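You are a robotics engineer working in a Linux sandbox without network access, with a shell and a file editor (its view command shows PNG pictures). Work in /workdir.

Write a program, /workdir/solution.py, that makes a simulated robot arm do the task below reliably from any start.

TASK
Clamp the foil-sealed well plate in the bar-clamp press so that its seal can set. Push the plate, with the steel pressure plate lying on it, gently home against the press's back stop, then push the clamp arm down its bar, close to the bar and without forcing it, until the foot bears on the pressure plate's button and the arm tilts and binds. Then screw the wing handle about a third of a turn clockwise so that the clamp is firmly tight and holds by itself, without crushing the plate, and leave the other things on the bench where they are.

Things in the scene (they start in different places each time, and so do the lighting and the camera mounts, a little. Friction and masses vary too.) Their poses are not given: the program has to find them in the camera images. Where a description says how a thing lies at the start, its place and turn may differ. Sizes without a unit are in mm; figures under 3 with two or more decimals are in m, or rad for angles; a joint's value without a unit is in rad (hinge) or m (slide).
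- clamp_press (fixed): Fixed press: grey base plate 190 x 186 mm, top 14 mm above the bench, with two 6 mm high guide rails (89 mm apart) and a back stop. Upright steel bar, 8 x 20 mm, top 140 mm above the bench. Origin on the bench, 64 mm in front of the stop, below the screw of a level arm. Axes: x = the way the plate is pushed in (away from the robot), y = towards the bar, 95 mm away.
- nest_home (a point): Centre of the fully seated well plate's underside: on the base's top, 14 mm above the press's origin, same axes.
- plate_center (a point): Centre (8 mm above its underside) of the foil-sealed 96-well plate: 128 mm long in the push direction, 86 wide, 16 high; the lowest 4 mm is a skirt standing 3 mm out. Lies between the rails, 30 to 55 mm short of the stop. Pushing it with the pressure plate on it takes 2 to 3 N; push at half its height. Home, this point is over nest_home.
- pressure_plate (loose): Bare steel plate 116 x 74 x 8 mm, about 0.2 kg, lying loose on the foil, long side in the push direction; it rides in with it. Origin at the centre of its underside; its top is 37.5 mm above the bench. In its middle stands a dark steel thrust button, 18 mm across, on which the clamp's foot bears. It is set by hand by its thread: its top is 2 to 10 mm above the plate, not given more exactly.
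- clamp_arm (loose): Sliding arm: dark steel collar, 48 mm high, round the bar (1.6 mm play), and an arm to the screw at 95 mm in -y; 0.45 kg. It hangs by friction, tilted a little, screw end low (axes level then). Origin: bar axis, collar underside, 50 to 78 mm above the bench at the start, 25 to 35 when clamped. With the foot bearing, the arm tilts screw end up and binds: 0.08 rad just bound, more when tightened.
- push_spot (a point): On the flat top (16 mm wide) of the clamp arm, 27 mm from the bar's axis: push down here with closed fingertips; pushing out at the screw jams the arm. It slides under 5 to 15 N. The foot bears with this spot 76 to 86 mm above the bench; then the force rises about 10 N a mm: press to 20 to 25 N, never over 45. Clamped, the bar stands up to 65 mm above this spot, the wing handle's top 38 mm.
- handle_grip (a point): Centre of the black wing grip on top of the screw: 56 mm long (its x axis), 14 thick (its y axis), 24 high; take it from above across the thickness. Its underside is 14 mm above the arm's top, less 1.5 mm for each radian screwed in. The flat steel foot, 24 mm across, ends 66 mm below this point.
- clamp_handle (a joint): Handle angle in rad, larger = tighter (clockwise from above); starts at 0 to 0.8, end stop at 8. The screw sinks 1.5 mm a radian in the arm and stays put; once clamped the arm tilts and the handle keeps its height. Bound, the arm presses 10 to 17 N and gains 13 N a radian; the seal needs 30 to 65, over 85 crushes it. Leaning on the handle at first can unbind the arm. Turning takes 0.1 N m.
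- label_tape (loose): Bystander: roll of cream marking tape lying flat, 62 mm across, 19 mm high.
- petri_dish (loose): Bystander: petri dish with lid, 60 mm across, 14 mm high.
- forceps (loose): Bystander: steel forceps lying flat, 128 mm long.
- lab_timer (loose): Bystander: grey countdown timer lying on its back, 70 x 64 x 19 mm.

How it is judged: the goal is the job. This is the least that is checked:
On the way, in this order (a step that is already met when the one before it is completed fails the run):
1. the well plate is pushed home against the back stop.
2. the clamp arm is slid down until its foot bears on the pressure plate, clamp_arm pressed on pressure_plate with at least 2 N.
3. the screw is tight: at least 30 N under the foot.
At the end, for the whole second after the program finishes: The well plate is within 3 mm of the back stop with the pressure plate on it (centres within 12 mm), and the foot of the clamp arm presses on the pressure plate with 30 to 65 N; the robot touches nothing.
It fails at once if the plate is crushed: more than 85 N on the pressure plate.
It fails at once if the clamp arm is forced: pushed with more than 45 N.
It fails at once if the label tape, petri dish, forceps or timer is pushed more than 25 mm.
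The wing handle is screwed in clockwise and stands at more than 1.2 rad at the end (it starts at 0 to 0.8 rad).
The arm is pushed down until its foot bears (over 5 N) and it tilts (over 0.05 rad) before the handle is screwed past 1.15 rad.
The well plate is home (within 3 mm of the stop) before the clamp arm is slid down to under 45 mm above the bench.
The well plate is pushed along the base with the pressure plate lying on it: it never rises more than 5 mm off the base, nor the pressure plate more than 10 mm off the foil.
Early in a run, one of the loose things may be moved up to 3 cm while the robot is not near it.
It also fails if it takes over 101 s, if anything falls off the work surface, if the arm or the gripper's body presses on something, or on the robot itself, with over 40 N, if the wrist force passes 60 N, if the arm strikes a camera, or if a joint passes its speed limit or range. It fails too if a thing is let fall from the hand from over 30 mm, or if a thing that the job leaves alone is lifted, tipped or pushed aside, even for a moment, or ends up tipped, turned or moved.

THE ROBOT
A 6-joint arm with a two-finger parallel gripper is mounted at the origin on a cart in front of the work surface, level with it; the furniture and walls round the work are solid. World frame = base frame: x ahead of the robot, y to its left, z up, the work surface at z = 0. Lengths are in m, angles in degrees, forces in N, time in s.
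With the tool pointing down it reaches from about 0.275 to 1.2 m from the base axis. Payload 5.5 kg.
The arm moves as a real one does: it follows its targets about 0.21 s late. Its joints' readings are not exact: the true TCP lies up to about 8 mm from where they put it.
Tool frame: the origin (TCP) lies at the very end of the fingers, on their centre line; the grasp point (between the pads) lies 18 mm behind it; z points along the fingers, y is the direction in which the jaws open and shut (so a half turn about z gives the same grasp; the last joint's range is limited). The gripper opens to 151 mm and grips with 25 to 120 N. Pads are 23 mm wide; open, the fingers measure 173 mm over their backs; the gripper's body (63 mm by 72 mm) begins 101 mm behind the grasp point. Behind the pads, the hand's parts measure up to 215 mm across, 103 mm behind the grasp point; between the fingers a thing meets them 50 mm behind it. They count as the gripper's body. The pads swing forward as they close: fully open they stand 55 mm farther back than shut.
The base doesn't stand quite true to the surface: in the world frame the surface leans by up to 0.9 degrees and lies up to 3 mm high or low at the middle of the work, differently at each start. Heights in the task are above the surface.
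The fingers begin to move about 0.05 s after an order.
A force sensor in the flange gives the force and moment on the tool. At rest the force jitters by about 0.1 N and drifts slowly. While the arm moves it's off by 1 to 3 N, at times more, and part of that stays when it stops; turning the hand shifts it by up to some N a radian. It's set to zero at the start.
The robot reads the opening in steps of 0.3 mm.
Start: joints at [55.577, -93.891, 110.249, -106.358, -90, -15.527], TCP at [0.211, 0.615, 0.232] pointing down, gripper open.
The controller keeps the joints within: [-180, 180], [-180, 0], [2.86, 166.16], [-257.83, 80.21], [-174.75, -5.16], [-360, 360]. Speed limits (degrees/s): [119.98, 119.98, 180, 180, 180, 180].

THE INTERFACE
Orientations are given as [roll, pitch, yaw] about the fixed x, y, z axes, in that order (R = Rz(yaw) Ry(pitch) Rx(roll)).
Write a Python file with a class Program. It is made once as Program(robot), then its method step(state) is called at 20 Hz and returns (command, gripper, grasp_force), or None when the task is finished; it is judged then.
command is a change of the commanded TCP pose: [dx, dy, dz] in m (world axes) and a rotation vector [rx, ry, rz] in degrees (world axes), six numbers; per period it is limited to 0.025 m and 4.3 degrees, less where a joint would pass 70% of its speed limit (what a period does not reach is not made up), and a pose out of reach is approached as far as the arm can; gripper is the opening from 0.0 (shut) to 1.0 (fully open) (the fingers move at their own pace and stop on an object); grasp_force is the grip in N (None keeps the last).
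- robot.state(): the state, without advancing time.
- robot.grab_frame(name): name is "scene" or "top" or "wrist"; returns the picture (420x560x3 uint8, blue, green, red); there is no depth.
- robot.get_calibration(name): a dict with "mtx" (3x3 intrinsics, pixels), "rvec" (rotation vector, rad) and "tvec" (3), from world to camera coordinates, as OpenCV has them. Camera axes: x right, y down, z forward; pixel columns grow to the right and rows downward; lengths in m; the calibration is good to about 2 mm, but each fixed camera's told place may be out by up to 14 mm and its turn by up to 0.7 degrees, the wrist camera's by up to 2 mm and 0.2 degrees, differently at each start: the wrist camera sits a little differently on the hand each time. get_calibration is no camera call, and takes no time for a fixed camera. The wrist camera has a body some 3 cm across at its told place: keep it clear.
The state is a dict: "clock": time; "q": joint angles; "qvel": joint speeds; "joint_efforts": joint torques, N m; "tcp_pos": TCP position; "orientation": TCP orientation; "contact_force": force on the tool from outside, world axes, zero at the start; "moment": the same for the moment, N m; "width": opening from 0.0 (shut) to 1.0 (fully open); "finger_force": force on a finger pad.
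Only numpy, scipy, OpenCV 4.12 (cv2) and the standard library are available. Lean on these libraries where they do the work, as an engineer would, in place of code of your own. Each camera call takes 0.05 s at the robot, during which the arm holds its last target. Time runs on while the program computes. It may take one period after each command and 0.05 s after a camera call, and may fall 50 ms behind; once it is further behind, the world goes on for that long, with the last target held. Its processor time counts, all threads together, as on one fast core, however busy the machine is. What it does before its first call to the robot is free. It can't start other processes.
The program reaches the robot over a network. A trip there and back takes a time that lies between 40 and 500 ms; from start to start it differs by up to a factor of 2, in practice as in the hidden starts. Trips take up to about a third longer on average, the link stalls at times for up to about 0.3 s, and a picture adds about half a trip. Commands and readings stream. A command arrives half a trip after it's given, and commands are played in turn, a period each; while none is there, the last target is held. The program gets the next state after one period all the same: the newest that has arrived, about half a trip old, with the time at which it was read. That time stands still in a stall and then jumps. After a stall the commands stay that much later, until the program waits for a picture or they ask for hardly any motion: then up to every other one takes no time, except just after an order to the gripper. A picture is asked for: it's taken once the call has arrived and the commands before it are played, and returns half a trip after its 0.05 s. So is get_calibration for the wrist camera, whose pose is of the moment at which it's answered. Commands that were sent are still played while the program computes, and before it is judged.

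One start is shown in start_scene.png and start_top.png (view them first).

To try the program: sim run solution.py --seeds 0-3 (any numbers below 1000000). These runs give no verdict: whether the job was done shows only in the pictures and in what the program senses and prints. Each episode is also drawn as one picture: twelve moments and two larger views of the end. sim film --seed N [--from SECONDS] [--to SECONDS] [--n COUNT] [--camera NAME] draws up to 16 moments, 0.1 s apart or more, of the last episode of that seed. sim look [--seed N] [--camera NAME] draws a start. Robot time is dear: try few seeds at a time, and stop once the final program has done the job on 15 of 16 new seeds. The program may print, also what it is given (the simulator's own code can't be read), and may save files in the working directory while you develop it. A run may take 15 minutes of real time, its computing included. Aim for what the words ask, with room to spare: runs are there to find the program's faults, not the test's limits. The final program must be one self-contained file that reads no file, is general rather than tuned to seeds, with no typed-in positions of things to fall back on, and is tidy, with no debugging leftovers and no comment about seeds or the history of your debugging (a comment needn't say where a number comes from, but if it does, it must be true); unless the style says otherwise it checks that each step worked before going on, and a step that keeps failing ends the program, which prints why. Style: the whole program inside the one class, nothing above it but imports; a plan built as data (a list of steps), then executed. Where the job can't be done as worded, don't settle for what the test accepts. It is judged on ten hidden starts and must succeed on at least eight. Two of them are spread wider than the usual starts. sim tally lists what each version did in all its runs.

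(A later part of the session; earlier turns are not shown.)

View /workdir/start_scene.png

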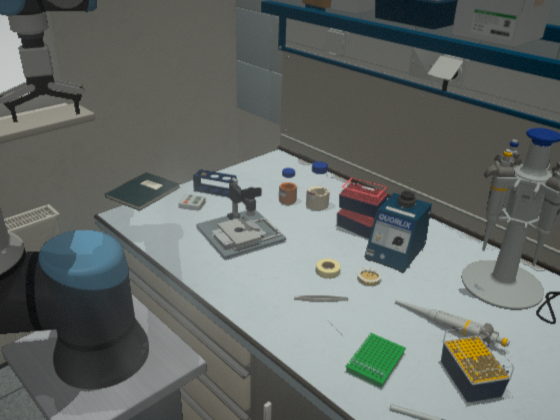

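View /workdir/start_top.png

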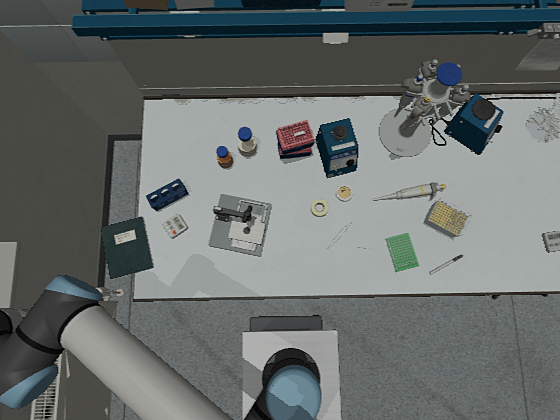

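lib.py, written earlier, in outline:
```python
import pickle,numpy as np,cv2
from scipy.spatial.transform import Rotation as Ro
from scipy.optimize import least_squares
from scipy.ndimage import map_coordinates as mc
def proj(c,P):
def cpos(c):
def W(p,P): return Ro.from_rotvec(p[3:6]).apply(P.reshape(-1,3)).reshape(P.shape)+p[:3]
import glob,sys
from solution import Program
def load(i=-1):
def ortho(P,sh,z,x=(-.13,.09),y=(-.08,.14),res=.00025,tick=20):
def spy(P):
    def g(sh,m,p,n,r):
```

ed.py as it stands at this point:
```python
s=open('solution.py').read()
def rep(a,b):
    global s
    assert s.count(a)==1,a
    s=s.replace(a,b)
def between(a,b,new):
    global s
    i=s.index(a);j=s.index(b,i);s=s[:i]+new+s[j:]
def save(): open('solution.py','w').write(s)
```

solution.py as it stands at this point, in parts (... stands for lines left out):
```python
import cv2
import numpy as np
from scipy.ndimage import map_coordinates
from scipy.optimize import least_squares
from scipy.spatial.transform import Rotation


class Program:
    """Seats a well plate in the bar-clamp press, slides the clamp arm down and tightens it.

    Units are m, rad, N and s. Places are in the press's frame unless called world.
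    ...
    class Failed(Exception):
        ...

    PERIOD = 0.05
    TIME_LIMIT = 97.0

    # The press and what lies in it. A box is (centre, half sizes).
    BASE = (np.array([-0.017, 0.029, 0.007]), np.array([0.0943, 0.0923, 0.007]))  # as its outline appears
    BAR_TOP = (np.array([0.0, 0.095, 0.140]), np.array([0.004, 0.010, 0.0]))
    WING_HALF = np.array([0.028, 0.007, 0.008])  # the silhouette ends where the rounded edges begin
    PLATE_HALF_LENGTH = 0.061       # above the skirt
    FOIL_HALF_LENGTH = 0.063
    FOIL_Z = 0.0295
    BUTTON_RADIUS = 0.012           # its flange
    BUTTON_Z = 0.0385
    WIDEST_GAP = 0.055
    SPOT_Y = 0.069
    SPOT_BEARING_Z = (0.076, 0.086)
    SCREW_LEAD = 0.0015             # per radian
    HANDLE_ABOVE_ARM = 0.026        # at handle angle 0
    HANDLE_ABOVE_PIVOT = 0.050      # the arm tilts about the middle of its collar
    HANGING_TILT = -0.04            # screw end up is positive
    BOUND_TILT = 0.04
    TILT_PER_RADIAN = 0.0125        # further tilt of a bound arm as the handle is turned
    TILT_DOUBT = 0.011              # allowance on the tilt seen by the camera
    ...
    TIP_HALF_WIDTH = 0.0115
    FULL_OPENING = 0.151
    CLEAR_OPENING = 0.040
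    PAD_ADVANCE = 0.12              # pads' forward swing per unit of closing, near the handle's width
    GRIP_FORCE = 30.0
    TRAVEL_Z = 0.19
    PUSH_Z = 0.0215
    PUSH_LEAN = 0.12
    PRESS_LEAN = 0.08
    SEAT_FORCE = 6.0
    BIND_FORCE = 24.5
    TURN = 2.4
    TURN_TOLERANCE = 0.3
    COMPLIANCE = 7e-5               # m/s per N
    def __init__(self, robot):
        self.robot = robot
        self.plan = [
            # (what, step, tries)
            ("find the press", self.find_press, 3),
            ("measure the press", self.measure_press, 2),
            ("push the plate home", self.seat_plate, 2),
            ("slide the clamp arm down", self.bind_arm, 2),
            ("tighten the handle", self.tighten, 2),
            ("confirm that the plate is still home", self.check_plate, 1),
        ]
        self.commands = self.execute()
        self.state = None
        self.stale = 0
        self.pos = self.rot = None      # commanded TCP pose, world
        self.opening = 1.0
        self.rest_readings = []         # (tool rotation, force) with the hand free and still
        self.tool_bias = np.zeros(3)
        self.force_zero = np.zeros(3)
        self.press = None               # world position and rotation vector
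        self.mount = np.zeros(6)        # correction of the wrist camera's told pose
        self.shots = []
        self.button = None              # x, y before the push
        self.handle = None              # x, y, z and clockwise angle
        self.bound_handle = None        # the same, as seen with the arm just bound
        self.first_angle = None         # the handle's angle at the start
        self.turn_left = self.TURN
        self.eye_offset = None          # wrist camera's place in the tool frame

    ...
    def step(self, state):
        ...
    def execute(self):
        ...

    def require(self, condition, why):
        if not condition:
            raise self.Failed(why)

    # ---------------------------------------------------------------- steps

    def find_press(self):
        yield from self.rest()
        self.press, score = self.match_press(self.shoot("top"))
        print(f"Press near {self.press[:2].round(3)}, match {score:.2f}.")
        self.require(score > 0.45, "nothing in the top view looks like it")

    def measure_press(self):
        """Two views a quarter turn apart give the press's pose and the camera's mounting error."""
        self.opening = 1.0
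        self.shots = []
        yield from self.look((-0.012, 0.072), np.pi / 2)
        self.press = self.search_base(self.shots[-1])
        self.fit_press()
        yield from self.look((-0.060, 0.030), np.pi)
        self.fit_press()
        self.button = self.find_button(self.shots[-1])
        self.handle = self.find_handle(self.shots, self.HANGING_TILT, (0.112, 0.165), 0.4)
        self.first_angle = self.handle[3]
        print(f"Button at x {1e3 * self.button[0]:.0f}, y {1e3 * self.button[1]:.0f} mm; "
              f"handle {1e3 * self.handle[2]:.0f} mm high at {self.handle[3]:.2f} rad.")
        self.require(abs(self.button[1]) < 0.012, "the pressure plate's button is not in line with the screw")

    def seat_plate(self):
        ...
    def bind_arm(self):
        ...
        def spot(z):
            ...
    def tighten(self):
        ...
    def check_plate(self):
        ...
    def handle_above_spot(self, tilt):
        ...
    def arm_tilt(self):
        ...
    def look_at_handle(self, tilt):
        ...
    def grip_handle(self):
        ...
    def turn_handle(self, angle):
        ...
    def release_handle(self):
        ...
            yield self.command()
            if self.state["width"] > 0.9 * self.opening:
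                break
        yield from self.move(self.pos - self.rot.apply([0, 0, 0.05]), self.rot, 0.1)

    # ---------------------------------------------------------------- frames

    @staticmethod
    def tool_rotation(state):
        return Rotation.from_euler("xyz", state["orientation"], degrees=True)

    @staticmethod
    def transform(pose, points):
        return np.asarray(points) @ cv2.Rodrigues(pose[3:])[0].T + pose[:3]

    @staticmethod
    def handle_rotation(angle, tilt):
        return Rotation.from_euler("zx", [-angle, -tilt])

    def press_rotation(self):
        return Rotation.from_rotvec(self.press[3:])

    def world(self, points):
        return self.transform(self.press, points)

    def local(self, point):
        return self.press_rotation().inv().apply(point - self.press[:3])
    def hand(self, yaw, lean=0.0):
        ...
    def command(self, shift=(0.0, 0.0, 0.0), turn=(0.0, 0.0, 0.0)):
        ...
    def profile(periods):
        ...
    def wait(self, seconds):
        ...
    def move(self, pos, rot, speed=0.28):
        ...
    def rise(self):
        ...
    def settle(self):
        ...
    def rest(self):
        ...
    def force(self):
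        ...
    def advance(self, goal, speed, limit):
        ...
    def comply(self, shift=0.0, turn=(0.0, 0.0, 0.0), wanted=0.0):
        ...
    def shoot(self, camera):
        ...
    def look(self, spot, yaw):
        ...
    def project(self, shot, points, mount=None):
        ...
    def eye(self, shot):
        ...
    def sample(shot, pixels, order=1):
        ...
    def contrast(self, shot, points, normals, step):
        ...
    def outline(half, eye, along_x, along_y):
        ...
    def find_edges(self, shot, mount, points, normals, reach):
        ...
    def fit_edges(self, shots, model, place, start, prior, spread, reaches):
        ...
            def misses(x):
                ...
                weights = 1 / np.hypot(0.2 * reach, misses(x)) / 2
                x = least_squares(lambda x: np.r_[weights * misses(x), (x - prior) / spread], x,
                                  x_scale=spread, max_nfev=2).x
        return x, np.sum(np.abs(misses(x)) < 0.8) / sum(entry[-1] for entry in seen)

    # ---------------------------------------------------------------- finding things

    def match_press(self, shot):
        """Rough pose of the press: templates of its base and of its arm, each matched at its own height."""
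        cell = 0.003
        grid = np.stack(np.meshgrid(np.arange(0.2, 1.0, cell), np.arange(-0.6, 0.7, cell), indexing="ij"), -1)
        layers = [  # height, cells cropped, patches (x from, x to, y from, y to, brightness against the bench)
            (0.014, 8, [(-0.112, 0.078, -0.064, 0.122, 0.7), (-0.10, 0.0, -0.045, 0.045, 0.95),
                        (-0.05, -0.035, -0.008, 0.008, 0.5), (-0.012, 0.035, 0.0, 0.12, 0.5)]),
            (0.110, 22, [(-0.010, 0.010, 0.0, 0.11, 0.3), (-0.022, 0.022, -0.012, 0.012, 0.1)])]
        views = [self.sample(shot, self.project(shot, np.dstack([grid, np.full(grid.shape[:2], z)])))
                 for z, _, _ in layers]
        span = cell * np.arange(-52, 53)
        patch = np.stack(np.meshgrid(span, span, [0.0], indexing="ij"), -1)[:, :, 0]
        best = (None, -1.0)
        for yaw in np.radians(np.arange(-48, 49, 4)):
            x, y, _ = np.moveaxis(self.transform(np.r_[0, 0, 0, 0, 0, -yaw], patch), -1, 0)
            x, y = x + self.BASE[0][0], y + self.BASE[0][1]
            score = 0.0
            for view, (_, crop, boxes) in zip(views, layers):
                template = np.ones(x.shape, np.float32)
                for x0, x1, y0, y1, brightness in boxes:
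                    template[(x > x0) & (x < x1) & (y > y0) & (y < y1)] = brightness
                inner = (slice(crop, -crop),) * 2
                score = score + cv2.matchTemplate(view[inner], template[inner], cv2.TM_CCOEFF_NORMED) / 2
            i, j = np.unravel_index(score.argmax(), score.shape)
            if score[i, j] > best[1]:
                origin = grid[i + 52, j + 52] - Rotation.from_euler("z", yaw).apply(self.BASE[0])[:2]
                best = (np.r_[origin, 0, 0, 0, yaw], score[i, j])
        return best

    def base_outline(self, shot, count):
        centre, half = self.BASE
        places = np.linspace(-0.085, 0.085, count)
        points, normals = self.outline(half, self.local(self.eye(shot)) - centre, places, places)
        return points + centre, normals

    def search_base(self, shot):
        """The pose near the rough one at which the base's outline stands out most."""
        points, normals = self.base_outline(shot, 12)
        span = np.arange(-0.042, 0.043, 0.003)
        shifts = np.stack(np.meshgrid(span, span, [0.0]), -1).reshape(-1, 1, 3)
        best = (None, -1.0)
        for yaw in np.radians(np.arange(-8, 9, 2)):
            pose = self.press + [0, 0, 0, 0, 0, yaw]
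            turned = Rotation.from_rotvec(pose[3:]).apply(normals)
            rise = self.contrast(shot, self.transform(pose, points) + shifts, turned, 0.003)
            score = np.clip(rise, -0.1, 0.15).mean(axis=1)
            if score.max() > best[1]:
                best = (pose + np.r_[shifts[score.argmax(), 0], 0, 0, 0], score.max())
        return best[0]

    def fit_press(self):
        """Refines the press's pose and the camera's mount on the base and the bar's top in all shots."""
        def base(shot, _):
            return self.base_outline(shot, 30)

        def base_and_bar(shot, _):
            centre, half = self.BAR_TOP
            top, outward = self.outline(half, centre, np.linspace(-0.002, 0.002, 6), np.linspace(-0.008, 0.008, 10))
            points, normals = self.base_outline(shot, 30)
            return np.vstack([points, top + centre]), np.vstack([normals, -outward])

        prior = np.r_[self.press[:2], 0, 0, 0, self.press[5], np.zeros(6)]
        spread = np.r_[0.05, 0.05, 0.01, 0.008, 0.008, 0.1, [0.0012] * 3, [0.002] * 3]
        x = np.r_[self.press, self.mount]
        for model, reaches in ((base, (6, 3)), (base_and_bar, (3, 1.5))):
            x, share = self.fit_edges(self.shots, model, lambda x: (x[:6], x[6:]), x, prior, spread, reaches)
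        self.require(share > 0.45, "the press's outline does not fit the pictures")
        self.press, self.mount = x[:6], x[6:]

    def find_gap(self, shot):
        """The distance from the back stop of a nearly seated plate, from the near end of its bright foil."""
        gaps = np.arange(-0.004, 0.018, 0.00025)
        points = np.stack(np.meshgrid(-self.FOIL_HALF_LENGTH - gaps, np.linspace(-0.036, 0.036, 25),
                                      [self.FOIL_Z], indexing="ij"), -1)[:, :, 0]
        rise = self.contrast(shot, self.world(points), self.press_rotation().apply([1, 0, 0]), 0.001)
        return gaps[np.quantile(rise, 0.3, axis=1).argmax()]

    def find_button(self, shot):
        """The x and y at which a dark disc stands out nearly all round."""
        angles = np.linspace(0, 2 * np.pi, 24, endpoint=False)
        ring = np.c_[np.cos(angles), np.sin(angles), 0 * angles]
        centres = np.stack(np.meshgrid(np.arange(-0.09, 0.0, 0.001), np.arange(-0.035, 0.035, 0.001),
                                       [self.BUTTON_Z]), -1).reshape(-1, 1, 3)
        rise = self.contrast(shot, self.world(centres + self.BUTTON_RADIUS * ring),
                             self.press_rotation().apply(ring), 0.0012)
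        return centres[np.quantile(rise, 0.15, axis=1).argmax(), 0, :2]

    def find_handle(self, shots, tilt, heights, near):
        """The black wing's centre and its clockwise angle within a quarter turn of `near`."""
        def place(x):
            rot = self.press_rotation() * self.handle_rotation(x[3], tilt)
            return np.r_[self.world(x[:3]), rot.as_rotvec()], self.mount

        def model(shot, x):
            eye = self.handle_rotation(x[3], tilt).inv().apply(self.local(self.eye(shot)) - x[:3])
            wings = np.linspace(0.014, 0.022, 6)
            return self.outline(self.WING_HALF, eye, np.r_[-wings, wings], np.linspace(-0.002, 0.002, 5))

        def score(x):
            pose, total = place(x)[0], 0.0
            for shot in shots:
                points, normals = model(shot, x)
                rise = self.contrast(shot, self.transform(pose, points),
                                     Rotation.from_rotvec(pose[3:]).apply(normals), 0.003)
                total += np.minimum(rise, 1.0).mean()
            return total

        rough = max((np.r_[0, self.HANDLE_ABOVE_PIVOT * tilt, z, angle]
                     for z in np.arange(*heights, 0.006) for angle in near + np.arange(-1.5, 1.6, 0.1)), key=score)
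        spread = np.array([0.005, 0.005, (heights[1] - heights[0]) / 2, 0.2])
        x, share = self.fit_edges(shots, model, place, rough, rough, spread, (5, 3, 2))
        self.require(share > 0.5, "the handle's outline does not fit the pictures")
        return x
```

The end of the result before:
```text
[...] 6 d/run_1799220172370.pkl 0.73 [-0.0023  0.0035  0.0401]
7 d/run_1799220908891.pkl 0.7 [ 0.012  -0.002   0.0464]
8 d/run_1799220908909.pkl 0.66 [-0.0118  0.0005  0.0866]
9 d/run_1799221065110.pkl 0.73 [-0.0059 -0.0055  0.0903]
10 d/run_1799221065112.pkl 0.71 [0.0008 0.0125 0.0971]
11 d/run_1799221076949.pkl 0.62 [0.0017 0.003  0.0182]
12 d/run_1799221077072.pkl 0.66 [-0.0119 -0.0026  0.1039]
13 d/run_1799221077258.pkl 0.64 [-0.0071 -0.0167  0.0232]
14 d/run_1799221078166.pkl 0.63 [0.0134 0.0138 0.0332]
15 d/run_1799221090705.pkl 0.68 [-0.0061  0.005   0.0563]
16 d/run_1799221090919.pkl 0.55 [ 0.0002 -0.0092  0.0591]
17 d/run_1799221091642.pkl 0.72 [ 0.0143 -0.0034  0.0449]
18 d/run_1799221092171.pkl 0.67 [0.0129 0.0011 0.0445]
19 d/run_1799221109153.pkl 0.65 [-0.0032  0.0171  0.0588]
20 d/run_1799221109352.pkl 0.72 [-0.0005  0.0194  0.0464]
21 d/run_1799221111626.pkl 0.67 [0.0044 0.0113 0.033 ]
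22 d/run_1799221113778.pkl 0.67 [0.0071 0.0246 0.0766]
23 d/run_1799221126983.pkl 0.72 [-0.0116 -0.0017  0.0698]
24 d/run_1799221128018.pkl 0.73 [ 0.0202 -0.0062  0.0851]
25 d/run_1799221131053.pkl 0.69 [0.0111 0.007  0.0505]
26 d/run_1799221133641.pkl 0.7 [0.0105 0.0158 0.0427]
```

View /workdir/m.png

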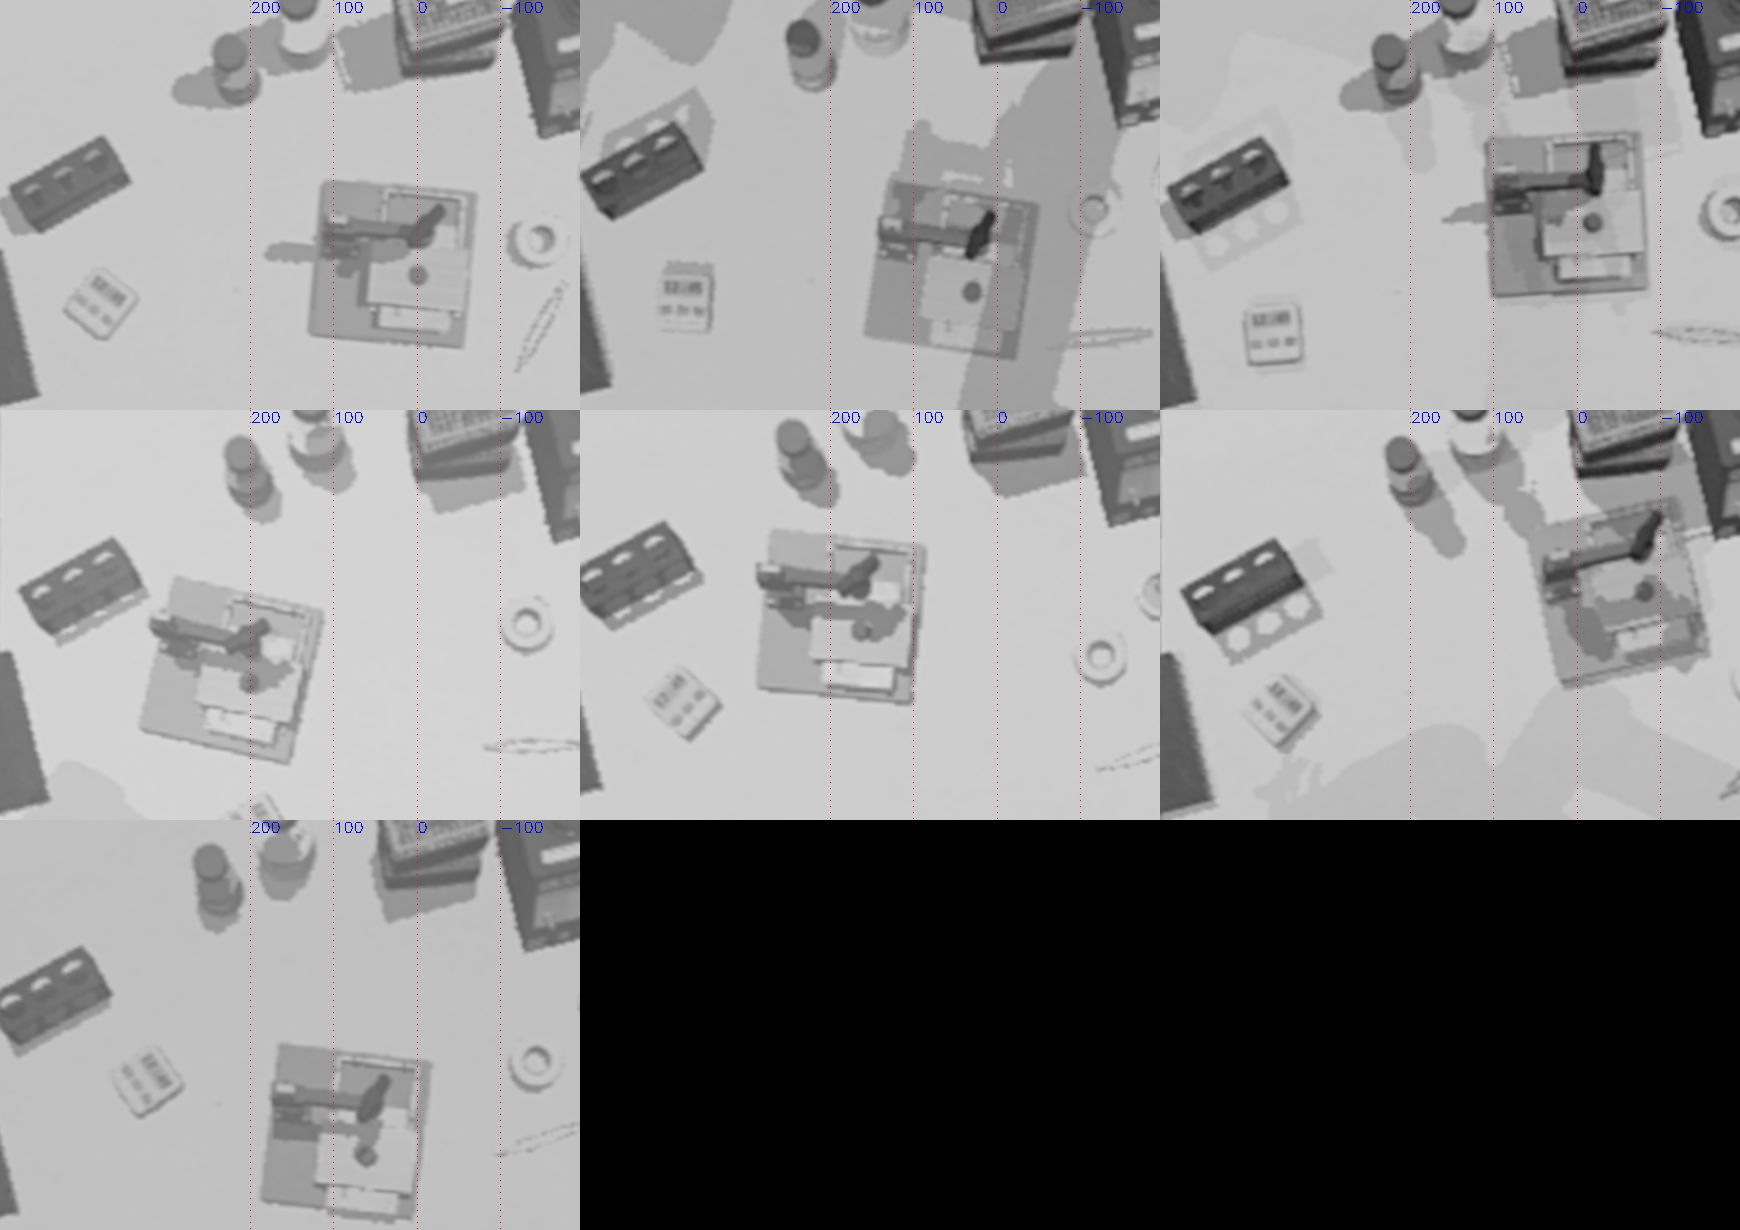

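```bash
cd /workdir; cat > t.py <<'E'
from lib import *
fs=sorted(glob.glob('d/run_*'))[1:]
data=[]
cell=.003
grid=np.stack(np.meshgrid(np.arange(0.2,1.0,cell),np.arange(-0.6,0.7,cell),indexing='ij'),-1)
for f in fs:
    D=pickle.load(open(f,'rb'));P=Program(None);tr=D['press'].copy()
    if '090919' in f: tr=np.array([.668,-.07,0,0,0,.2])
    data.append((f,D['S'][0],tr))
def edges(im,eps,sig):
    l=cv2.GaussianBlur(np.log(im+6).astype('f4'),(0,0),sig);g=np.dstack(np.gradient(l));return (g/(np.linalg.norm(g,axis=2,keepdims=True)+eps)).astype('f4')
LAY=[(0.014,8,[(-.112,.078,-.064,.122,.7),(.02,.07,-.0505,.0505,.9),(.02,.064,-.0445,.0445,.7),(-.104,.02,-.041,.041,.95),(-.017,.017,.073,.117,.35),(0,.03,0,.12,.35)]),
     (0.110,22,[(-.009,.009,0,.108,.4),(-.011,.011,-.011,.011,.2)])]
def run(eps,sig,wts,meth=cv2.TM_CCOEFF_NORMED):
    span=cell*np.arange(-52,53);patch=np.stack(np.meshgrid(span,span,[0.],indexing='ij'),-1)[:,:,0]
    yaws=np.radians(np.arange(-48,49,3));T=[]
    for yaw in yaws:
        x,y,_=np.moveaxis(P.transform(np.r_[0,0,0,0,0,-yaw],patch),-1,0);x,y=x-.017,y+.029;tt=[]
        for z,crop,b in LAY:
            t=np.full(x.shape,180,'f4')
            for x0,x1,y0,y1,v in b:t[(x>x0)&(x<x1)&(y>y0)&(y<y1)]=180*v
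            tt.append(edges(t,eps,sig)[crop:-crop,crop:-crop].copy())
        T.append(tt)
    out=[]
    for f,sh,tr in data:
        V=[edges(P.sample(sh,P.project(sh,np.dstack([grid,np.full(grid.shape[:2],z)]))),eps,sig)[c:-c,c:-c].copy() for z,c,_ in LAY]
        Sx=np.array([sum(w*cv2.matchTemplate(v,t,meth) for v,t,w in zip(V,tt,wts)) for tt in T])
        c=tr[:2]+Ro.from_euler('z',tr[5]).apply([-.017,.029,0])[:2];d=np.linalg.norm(grid[52:-52,52:-52]-c,axis=2)
        near=np.where(d<.05,Sx,-1);k=np.unravel_index(near.argmax(),near.shape)
        out.append((near.max(),Sx[:,d>.07].max(),yaws[k[0]]-tr[5],d[k[1:]]))
    o=np.array(out);print(eps,sig,wts,'true min %.2f false max %.2f ratio min %.2f'%(o[:,0].min(),o[:,1].max(),(o[:,0]/o[:,1]).min()),'yaw',o[:,2].min().round(3),o[:,2].max().round(3),'d',o[:,3].max().round(3))
for a in ((.02,1,(.5,.5)),(.02,1,(.7,.3)),(.01,1,(.7,.3)),(.05,1,(.7,.3)),(.02,.7,(.7,.3)),(.02,1,(1,0))): run(*a)
E
python3 t.py; python3 - <<'E'
from lib import *
o,l=pickle.load(open('d/ex0.pkl','rb'))
cv2.imwrite('m.png',np.hstack([cv2.resize(o[0][1][100:200,270:390],None,fx=6,fy=6),cv2.resize(o[13][1][150:250,330:450],None,fx=6,fy=6)]))
E
```

View /workdir/m.png

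```text
0.02 1 (0.5, 0.5) true min 0.34 false max 0.42 ratio min 0.81 yaw -0.0 0.062 d 0.035
0.02 1 (0.7, 0.3) true min 0.36 false max 0.32 ratio min 1.13 yaw -0.023 0.062 d 0.035
0.01 1 (0.7, 0.3) true min 0.34 false max 0.31 ratio min 1.13 yaw -0.023 0.062 d 0.035
0.05 1 (0.7, 0.3) true min 0.37 false max 0.32 ratio min 1.15 yaw -0.023 0.062 d 0.035
0.02 0.7 (0.7, 0.3) true min 0.30 false max 0.28 ratio min 1.11 yaw -0.043 0.062 d 0.035
0.02 1 (1, 0) true min 0.39 false max 0.31 ratio min 1.29 yaw -0.025 0.062 d 0.032
```

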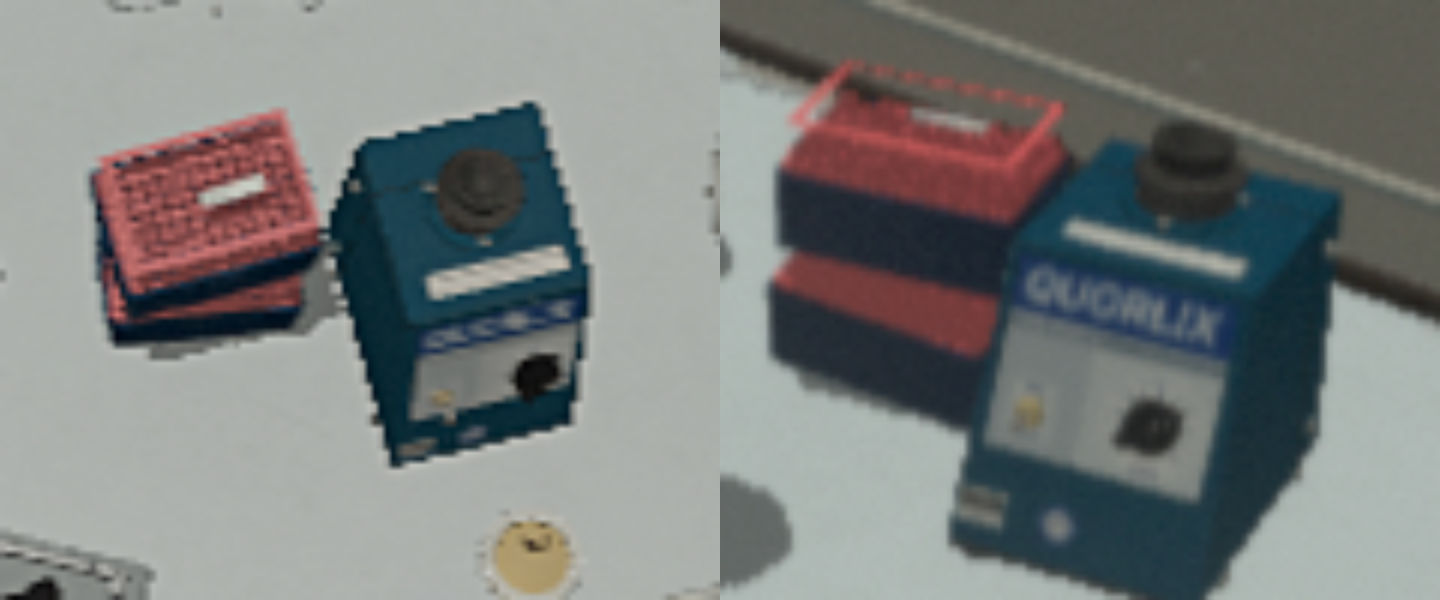

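```bash
cd /workdir; python3 - <<'E'
from lib import *
o,l=pickle.load(open('d/ex0.pkl','rb'))
for a,b in (((350,131),(408,172.5)),((308.5,131.5),(368,170))):
    print(least_squares(lambda X:np.r_[proj(o[0][2],X)-a,proj(o[13][2],X)-b],[.7,0,.1]).x)
E
sed -i '$d' t.py; cat >> t.py <<'E'
base=[(-.112,.078,-.064,.122,.7),(.02,.07,-.0505,.0505,.9),(.02,.064,-.0445,.0445,.7),(-.104,.02,-.041,.041,.95)]
foot=[(-.017,.017,.073,.117,.35)]
for name,b in dict(a=base+foot+[(0,.03,0,.12,.35)],b=base+foot+[(.012,.032,0,.12,.35)],c=base+[(-.078,-.004,-.058,.058,.9)]+foot+[(.012,.032,-.012,.12,.35),(-.05,-.03,-.01,.01,.4)],d=base+foot+[(.012,.032,-.012,.12,.35),(-.05,-.03,-.01,.01,.4)]).items():
  for crop in (8,):
    LAY=[(0.014,crop,b)];print(name,crop,end=' ');run(.03,1,(1,));run(.03,1,(1e-3,),cv2.TM_CCORR)
E
python3 t.py
```

```text
[ 0.7891 -0.181   0.1762]
[ 0.8043 -0.0485  0.1364]
a 8 0.03 1 (1,) true min 0.39 false max 0.33 ratio min 1.23 yaw -0.023 0.062 d 0.032
0.03 1 (0.001,) true min 0.57 false max 0.46 ratio min 1.30 yaw -0.023 0.062 d 0.032
b 8 0.03 1 (1,) true min 0.43 false max 0.33 ratio min 1.40 yaw -0.029 0.062 d 0.032
0.03 1 (0.001,) true min 0.58 false max 0.49 ratio min 1.39 yaw -0.025 0.062 d 0.032
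c 8 0.03 1 (1,) true min 0.40 false max 0.35 ratio min 1.27 yaw -0.025 0.062 d 0.032
0.03 1 (0.001,) true min 0.57 false max 0.44 ratio min 1.54 yaw -0.025 0.062 d 0.032
d 8 0.03 1 (1,) true min 0.39 false max 0.35 ratio min 1.24 yaw -0.025 0.062 d 0.032
0.03 1 (0.001,) true min 0.55 false max 0.52 ratio min 1.30 yaw -0.025 0.062 d 0.032
```

```bash
cd /workdir; python3 - <<'E'
from ed import *
between("    def match_press(","    def find_gap(",'''    def match_press(self, shot):
        """Rough pose of the press, from the directions of the edges in a plan view of the bench."""
        def edges(picture):
            slope = np.dstack(np.gradient(cv2.GaussianBlur(np.log(picture + 6), (0, 0), 1)))
            return (slope / (np.linalg.norm(slope, axis=2, keepdims=True) + 0.03)).astype(np.float32)

        cell, half = 0.003, 44
        bench = self.grid(np.arange(0.24, 0.92, cell), np.arange(-0.42, 0.56, cell), [0.014])[:, :, 0]
        view = edges(self.sample(shot, self.project(shot, bench)))
        centres = bench[half:-half, half:-half]
        untried = np.ones(centres.shape[:2], bool)
        for centre in self.tried_centres:
            untried &= np.linalg.norm(centres - centre, axis=2) > 0.03
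        span = cell * np.arange(-half, half + 1)
        best_score = -1.0
        for yaw in np.radians(np.arange(-48, 49, 3)):
            points = self.transform(np.r_[self.BASE[0], 0, 0, -yaw], self.grid(span, span, [0.0])[:, :, 0])
            x, y = points[..., 0], points[..., 1]
            template = np.full(x.shape, 180.0)
            for x0, x1, y0, y1, brightness in self.PLAN_VIEW:
                template[(x > x0) & (x < x1) & (y > y0) & (y < y1)] = 180 * brightness
            score = cv2.matchTemplate(view, edges(template), cv2.TM_CCOEFF_NORMED) * untried
            if score.max() > best_score:
                best_score, best_yaw = score.max(), yaw
                best_centre = centres[np.unravel_index(score.argmax(), score.shape)]
        self.tried_centres.append(best_centre)
        origin = best_centre - Rotation.from_euler("z", best_yaw).apply(self.BASE[0])
        return np.r_[origin[:2], 0, 0, 0, best_yaw], best_score

    def press_edges(self, shot):
        """Points on the press's edges, and normals towards their brighter side.

        The base's outline can be mistaken for its own shadow's; the bright fittings cannot.
        """
        centre, half = self.BASE
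        places = np.linspace(-0.085, 0.085, 20)
        points, normals = self.outline(half, self.local(self.eye(shot)) - centre, places, places)
        parts = [(points + centre, normals)]
        centre, half = self.BAR_TOP
        points, normals = self.outline(half, centre, np.linspace(-0.002, 0.002, 5), np.linspace(-0.008, 0.008, 8))
        parts.append((points + centre, -normals))
        ring = self.ring(10)
        parts += [(bolt + self.BOLT_RADIUS * ring, -ring) for bolt in np.array(self.BOLTS)]
        parts += [(np.linspace(start, end, 12), np.tile(normal, (12, 1))) for start, end, normal in self.NEST_EDGES]
        return [np.vstack(arrays) for arrays in zip(*parts)]

    def search_press(self, shot, reach, cell, yaws, heights):
        """Moves the press's pose to where, on a grid about it, its edges stand out most."""
        points, normals = self.press_edges(shot)
        span = np.arange(-reach, reach + cell / 2, cell)
        shifts = self.grid(span, span, heights).reshape(-1, 1, 3)
        best_score = -np.inf
        for pose in [self.press + [0, 0, 0, 0, 0, yaw] for yaw in yaws]:
            turned = Rotation.from_rotvec(pose[3:]).apply(normals)
            rise = self.contrast(shot, self.transform(pose, points) + shifts, turned, cell)
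            score = np.clip(rise, -0.1, 0.15).mean(axis=1)
            if score.max() > best_score:
                best_score, self.press = score.max(), pose + np.r_[shifts[score.argmax(), 0], 0, 0, 0]

    def fit_press(self):
        """Refines the press's pose and the camera's mount on the press's edges in all shots."""
        prior = np.r_[self.press[:2], 0, 0, 0, self.press[5], np.zeros(6)]
        spread = np.r_[0.05, 0.05, 0.01, 0.008, 0.008, 0.1, [0.0012] * 3, [0.002] * 3]
        x, share = self.fit_edges(self.shots, lambda shot, _: self.press_edges(shot), lambda x: (x[:6], x[6:]),
                                  np.r_[self.press, self.mount], prior, spread, (3.5, 2.5, 2, 1.5))
        self.require(share > 0.4, "the press's edges do not fit the pictures")
        self.press, self.mount = x[:6], x[6:]

''')
rep("    WING_HALF =",'''    BOLTS = [(-0.012, 0.0785, 0.025), (-0.012, 0.1115, 0.025)]  # on the near side of the bar's foot
    BOLT_RADIUS = 0.0035
    NEST_EDGES = [                  # top edges of the rails and the stop: from, to, normal into the part
        ((0.030, 0.0505, 0.020), (0.068, 0.0505, 0.020), (0, -1, 0)),
        ((0.030, 0.0445, 0.020), (0.062, 0.0445, 0.020), (0, 1, 0)),
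        ((0.030, -0.0505, 0.020), (0.068, -0.0505, 0.020), (0, 1, 0)),
        ((0.070, -0.042, 0.022), (0.070, 0.042, 0.022), (-1, 0, 0)),
        ((0.064, -0.042, 0.022), (0.064, 0.042, 0.022), (1, 0, 0)),
    ]
    PLAN_VIEW = [                   # as the top camera sees it: x from, x to, y from, y to, brightness
        (-0.112, 0.078, -0.064, 0.122, 0.7),     # base
        (0.020, 0.070, -0.0505, 0.0505, 0.9),    # rails and stop
        (0.020, 0.064, -0.0445, 0.0445, 0.7),    # empty nest
        (-0.104, 0.020, -0.041, 0.041, 0.95),    # well plate
        (-0.017, 0.017, 0.073, 0.117, 0.35),     # the bar's foot
        (0.012, 0.032, 0.0, 0.120, 0.35),        # clamp arm
    ]
    WING_HALF =''')
between("    def find_press(","        self.button = self.find_button",'''    def find_press(self):
        """The top view says where to look; two wrist views a quarter turn apart give the press's
        pose and the wrist camera's mounting error. Another try looks at the next likeliest place."""
        self.shots, self.mount = [], np.zeros(6)
        yield from self.rest()
        self.top_shot = self.top_shot or self.shoot("top")
        self.press, score = self.match_press(self.top_shot)
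        print(f"Press near {self.press[:2].round(3)}, match {score:.2f}.")
        self.require(score > 0.2, "nothing in the top view looks like it")
        yield from self.look((-0.012, 0.072), np.pi / 2)
        self.search_press(self.shots[0], 0.042, 0.003, np.radians(np.arange(-6, 7, 1.5)), [0.0])
        self.search_press(self.shots[0], 0.009, 0.0015, np.radians([-1, 0, 1]), [-0.008, -0.003, 0.002])
        self.fit_press()
        yield from self.look((-0.060, 0.030), np.pi)
        self.fit_press()

    def find_parts(self):
''')
rep('''            ("measure the press", self.measure_press, 2),
''','''            ("find the button and the handle", self.find_parts, 2),
''')
rep("    def find_parts(self):\n","    def find_parts(self):\n        if self.button is not None:\n            yield from self.look((-0.075, 0.0), np.pi)\n")
rep("        self.shots = []\n        self.button","        self.top_shot = None\n        self.tried_centres = []         # places in the top view already taken for the press\n        self.shots = []                 # wrist pictures\n        self.button")
rep('''    @staticmethod
    def outline(''','''    @staticmethod
    def grid(xs, ys, zs):
        return np.stack(np.meshgrid(xs, ys, zs, indexing="ij"), -1)

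    @staticmethod
    def ring(count):
        angles = np.linspace(0, 2 * np.pi, count, endpoint=False)
        return np.c_[np.cos(angles), np.sin(angles), np.zeros(count)]

    @staticmethod
    def outline(''')
between("    def find_gap(","    def find_handle",'''    def find_gap(self, shot):
        """A nearly seated plate's distance from the stop, by its foil's near end; None if shadow hides that."""
        gaps = np.arange(-0.003, 0.018, 0.00025)
        points = self.grid(-self.FOIL_HALF_LENGTH - gaps, np.linspace(-0.036, 0.036, 25), [self.FOIL_Z])[:, :, 0]
        rise = self.contrast(shot, self.world(points), self.press_rotation().apply([1, 0, 0]), 0.001)
        peaks, _ = find_peaks(np.quantile(rise, 0.3, axis=1), height=0.06)
        return gaps[peaks[0]] if len(peaks) else None

    def find_button(self, shot):
        """The x and y at which a dark disc stands out nearly all round."""
        ring = self.ring(24)
        centres = self.grid(np.arange(-0.09, 0.0, 0.001), np.arange(-0.035, 0.035, 0.001), [self.BUTTON_Z])
        centres = centres.reshape(-1, 1, 3)
        rise = self.contrast(shot, self.world(centres + self.BUTTON_RADIUS * ring),
                             self.press_rotation().apply(ring), 0.0012)
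        return centres[np.quantile(rise, 0.15, axis=1).argmax(), 0, :2]

''')
rep("from scipy.spatial","from scipy.signal import find_peaks\nfrom scipy.spatial")
save()
E
cat > ev.py <<'E'
from lib import *
import time
res=[];rng=np.random.default_rng(1)
for i,f in enumerate(sorted(glob.glob('d/run_*'))):
    if i==0 or '090919' in f: continue
    D,P=load(i);S=D['S'];P.mount=np.zeros(6);sh=[];fe=P.fit_edges
    def g(*a):
        x,s=fe(*a);sh.append(round(float(s),2));return x,s
    P.fit_edges=g;P.require=lambda c,w:None
    t=time.time();P.press,sc=P.match_press(S[0])
    P.search_press(S[1],0.042,0.003,np.radians(np.arange(-6,7,1.5)),[0.0]);P.search_press(S[1],0.009,0.0015,np.radians([-1,0,1]),[-0.008,-0.003,0.002])
    P.shots=S[1:2];P.fit_press();C=spy(P);P.shots=S[1:3];P.fit_press()
    idx=np.cumsum([0,20,20,20,20,5,5,8,8,10,10,12,12,12,12,12])
    for c in C[-2:]:
        e=((c[2]-c[1])*c[3]).sum(1);e[~c[4]]=np.nan;res.append([np.nanmedian(e[a:b]) if c[4][a:b].sum()>2 else np.nan for a,b in zip(idx,idx[1:])])
    h=P.find_handle(P.shots,-.04,(.112,.165),.4);b=P.find_button(S[2])
    ex=''
    if len(S)>4: ex=(P.find_gap(S[3]),P.find_gap(S[-1]),(P.find_handle(S[4:5],.04,(.1078,.1082),h[3])[:2]*1e3).round(1))
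    print(i,round(sc,2),sh[:3],((P.press-D['press'])*1e3).round(1),(P.mount*1e3).round(1),(h*1e3).round(1),b*1e3,round(time.time()-t,1),ex)
r=np.array(res);np.set_printoptions(precision=2)
for k in (0,1): print(np.nanmedian(r[k::2],0),'\n',np.nanstd(r[k::2],0),'\n',np.isfinite(r[k::2]).sum(0))
E
python3 ev.py
```

```text
1 0.51 [0.82, 0.78, 0.91] [ 0.1 -0.3  2.7  5.3 -2.9  2.1] [ 0.3  1.1  0.4 -0.5 -0.2 -0.1] [  0.1  -1.4 138.2 692.3] [-37.   1.] 2.3 (np.float64(-0.0002499999999999976), np.float64(0.000500000000000003), array([1.2, 2.2]))
2 0.57 [0.76, 0.78, 0.88] [ 0.1 -0.   2.6  1.9 -1.7 -0.3] [-0.8  0.9  0.4  0.1 -1.4 -0.3] [  0.5  -1.1 129.8 114.6] [-44.   0.] 2.2 (np.float64(-0.0004999999999999978), np.float64(-0.0002499999999999976), array([2.3, 2.5]))
3 0.58 [0.75, 0.71, 0.94] [ 0.  -0.1  2.5  4.8 -2.   0.2] [-0.1  0.1  0.1 -0.1  0.   0. ] [  0.2  -1.6 139.4 228.4] [-49.   0.] 2.2 (np.float64(0.000500000000000003), np.float64(2.6020852139652106e-18), array([1.9, 2.6]))
4 0.5 [0.78, 0.77, 0.94] [ 0.1  0.1  2.8  4.6 -2.7  0.7] [ 0.3  0.1  0.1 -0.1 -0.8 -0.3] [  0.3  -1.6 143.3 773.5] [-40.   0.] 2.2 (np.float64(-0.0004999999999999978), np.float64(0.0002500000000000028), array([1. , 2.6]))
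5 0.46 [0.87, 0.78, 0.88] [ 0.1  0.2  2.4  6.  -2.3  0.7] [0.3 1.7 0.7 0.4 2.2 0.8] [  0.3  -1.8 130.1 772.8] [-40.   0.] 2.2 (np.float64(2.6020852139652106e-18), np.float64(0.0002500000000000028), array([1.3, 2.6]))
6 0.55 [0.81, 0.8, 0.91] [ 0.1  0.   2.6  5.1 -3.4 -0.4] [ 0.6 -0.5 -0.1  1.5  0.9  0.3] [  0.4  -2.  142.4 317.3] [-52.   0.] 2.3 (np.float64(0.000500000000000003), np.float64(0.0002500000000000028), array([2.4, 2.5]))
7 0.53 [0.75, 0.75, 0.91] [ 0.   0.1 -0.2 -0.1 -0.1  0.3] [-0.6  1.4  0.6 -0.3  0.4  0.2] [  0.1  -1.6 133.8 127.3] [-47.   0.] 2.1 
8 0.52 [0.88, 0.84, 0.85] [-2.  -2.7 -0.2  2.6 -0.1 -2.3] [-0.4 -0.5 -0.1  0.3  0.6  0.3] [  0.4  -1.4 140.6 654.4] [-35.   0.] 2.1 (np.float64(-0.0004999999999999978), np.float64(2.6020852139652106e-18), array([1.4, 2.4]))
9 0.54 [0.89, 0.83, 0.94] [ 0.1  0.   0.1  0.4 -0.3  0.4] [-0.5  0.1  0.1  0.4 -0.7 -0.2] [  0.2  -2.1 132.1 118.3] [-40.   0.] 2.1 
10 0.53 [0.82, 0.81, 0.93] [ 0.1  0.  -0.   0.3 -0.6 -0.2] [0.2 0.6 0.3 0.6 0.7 0.2] [  0.2  -1.7 139.4  76. ] [-39.   1.] 2.1 
11 0.57 [0.83, 0.87, 0.96] [0.1 0.  0.  0.6 0.  0.7] [-0.3 -0.9 -0.3  1.  -0.2 -0. ] [  0.2  -1.9 142.2 359.3] [-44.   0.] 2.1 
12 0.43 [0.81, 0.78, 0.88] [-0.4 -0.9 -0.6  1.  -2.4 -3.3] [-0.4 -0.7 -0.2  2.  -1.9 -0.7] [  1.   -2.5 118.5   4.7] [-37.   1.] 2.1 
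13 0.43 [0.89, 0.85, 0.93] [ 0.2  0.1  0.   1.  -0.4  1. ] [ 0.1  1.2  0.5 -0.3  1.3  0.4] [  0.1  -1.2 134.  798.2] [-31.   0.] 2.0 
14 0.48 [0.82, 0.82, 0.88] [ 0.2  0.3 -0.3  0.9 -0.4  1.5] [ 0.2 -0.2  0.   0.7  0.6  0.2] [  0.4  -1.9 142.9 734.8] [-37.   1.] 2.1 
15 0.52 [0.87, 0.87, 0.88] [ 0.1  0.1 -0.3 -0.  -0.4 -0.1] [1.1 1.1 0.5 1.1 2.3 0.7] [  0.3  -1.8 128.3 419.5] [-37.   1.] 2.1 
17 0.56 [0.68, 0.71, 0.94] [ 0.1  0.1 -0.1  0.6  0.2  1.2] [ 0.3  1.7  0.7 -0.3  1.4  0.4] [ -0.1  -1.3 132.8 222.1] [-49.   0.] 2.0 
18 0.47 [0.79, 0.8, 0.97] [ 0.   0.2 -0.3  0.4 -0.1 -0.4] [ 1.1 -0.6 -0.1  1.7  1.2  0.3] [  0.2  -1.6 141.2 201.5] [-35.   0.] 2.1 
19 0.55 [0.82, 0.8, 0.94] [ 0.2  0.  -0.3 -0.5 -0.7  0.2] [-0.6 -1.  -0.3  0.2  0.4  0.2] [  0.3  -1.7 140.5 436.3] [-49.   0.] 2.0 
20 0.58 [0.78, 0.76, 0.88] [-0.   0.1  0.1  0.3 -0.   0.3] [0.6 0.5 0.3 0.9 0.4 0.1] [  0.2  -1.8 123.6 331.8] [-51.   0.] 2.0 
21 0.48 [0.89, 0.88, 0.79] [ 0.   0.1  0.   0.1 -0.   0.3] [0.8 1.  0.4 0.7 2.1 0.7] [  0.2  -1.7 133.3 289.5] [-33.   0.] 2.0 
22 0.6 [0.73, 0.8, 0.84] [-0.3 -0.5 -0.1  4.  -0.5  0.1] [ 1.6 -0.3 -0.1  1.8  1.4  0.2] [  0.4  -2.  139.9 449. ] [-46.   0.] 2.0 
23 0.58 [0.84, 0.81, 1.0] [ 0.1  0.1 -0.1  0.6 -0.1  1. ] [-1.2 -1.1 -0.3  2.3 -0.6 -0.1] [  0.2  -1.6 131.5 106.4] [-47.   0.] 2.0 
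24 0.52 [0.72, 0.67, 0.91] [ 0.1  0.1 -0.   0.1 -0.4  0.1] [-0.4  0.1  0.1  1.5  0.7  0.3] [  0.2  -2.  121.3 451.8] [-46.   0.] 1.9 
25 0.57 [0.84, 0.84, 0.88] [ 0.1  0.1 -0.1  0.7 -0.6 -0.4] [-0.2 -0.3 -0.   1.5  0.8  0.3] [  0.5  -1.6 132.6 753.9] [-46.   0.] 2.0 
26 0.55 [0.83, 0.82, 0.99] [ 0.1 -0.1 -0.  -0.3 -1.6 -1.4] [-0.1 -0.2 -0.   1.2  0.2  0.1] [  0.4  -1.3 128.8  41.9] [-48.   1.] 2.0 
[ 0.05 -0.1  -0.1   0.   -0.1  -0.2  -0.15 -0.3   0.35  0.45  0.6   0.2   0.27  0.25  0.35] 
 [0.21 0.22 0.1  0.11 0.13 0.11 0.13 0.11 0.12 0.15 0.22 0.23 0.31 0.22 0.13] 
 [25 25 25 25 25 24 25 25 25 25 25 25 24 25 25]
[ 0.    0.1  -0.15  0.1   0.05  0.   -0.2   0.    0.15  0.45  0.4   0.4   0.5   0.05  0.45] 
 [0.19 0.1  0.09 0.19 0.4  0.22 0.31 0.12 0.14 0.16 0.31 0.24 0.27 0.27 0.31] 
 [25 25 25 25 12 25 19 25 25 25 25 25 25 24 25]
```

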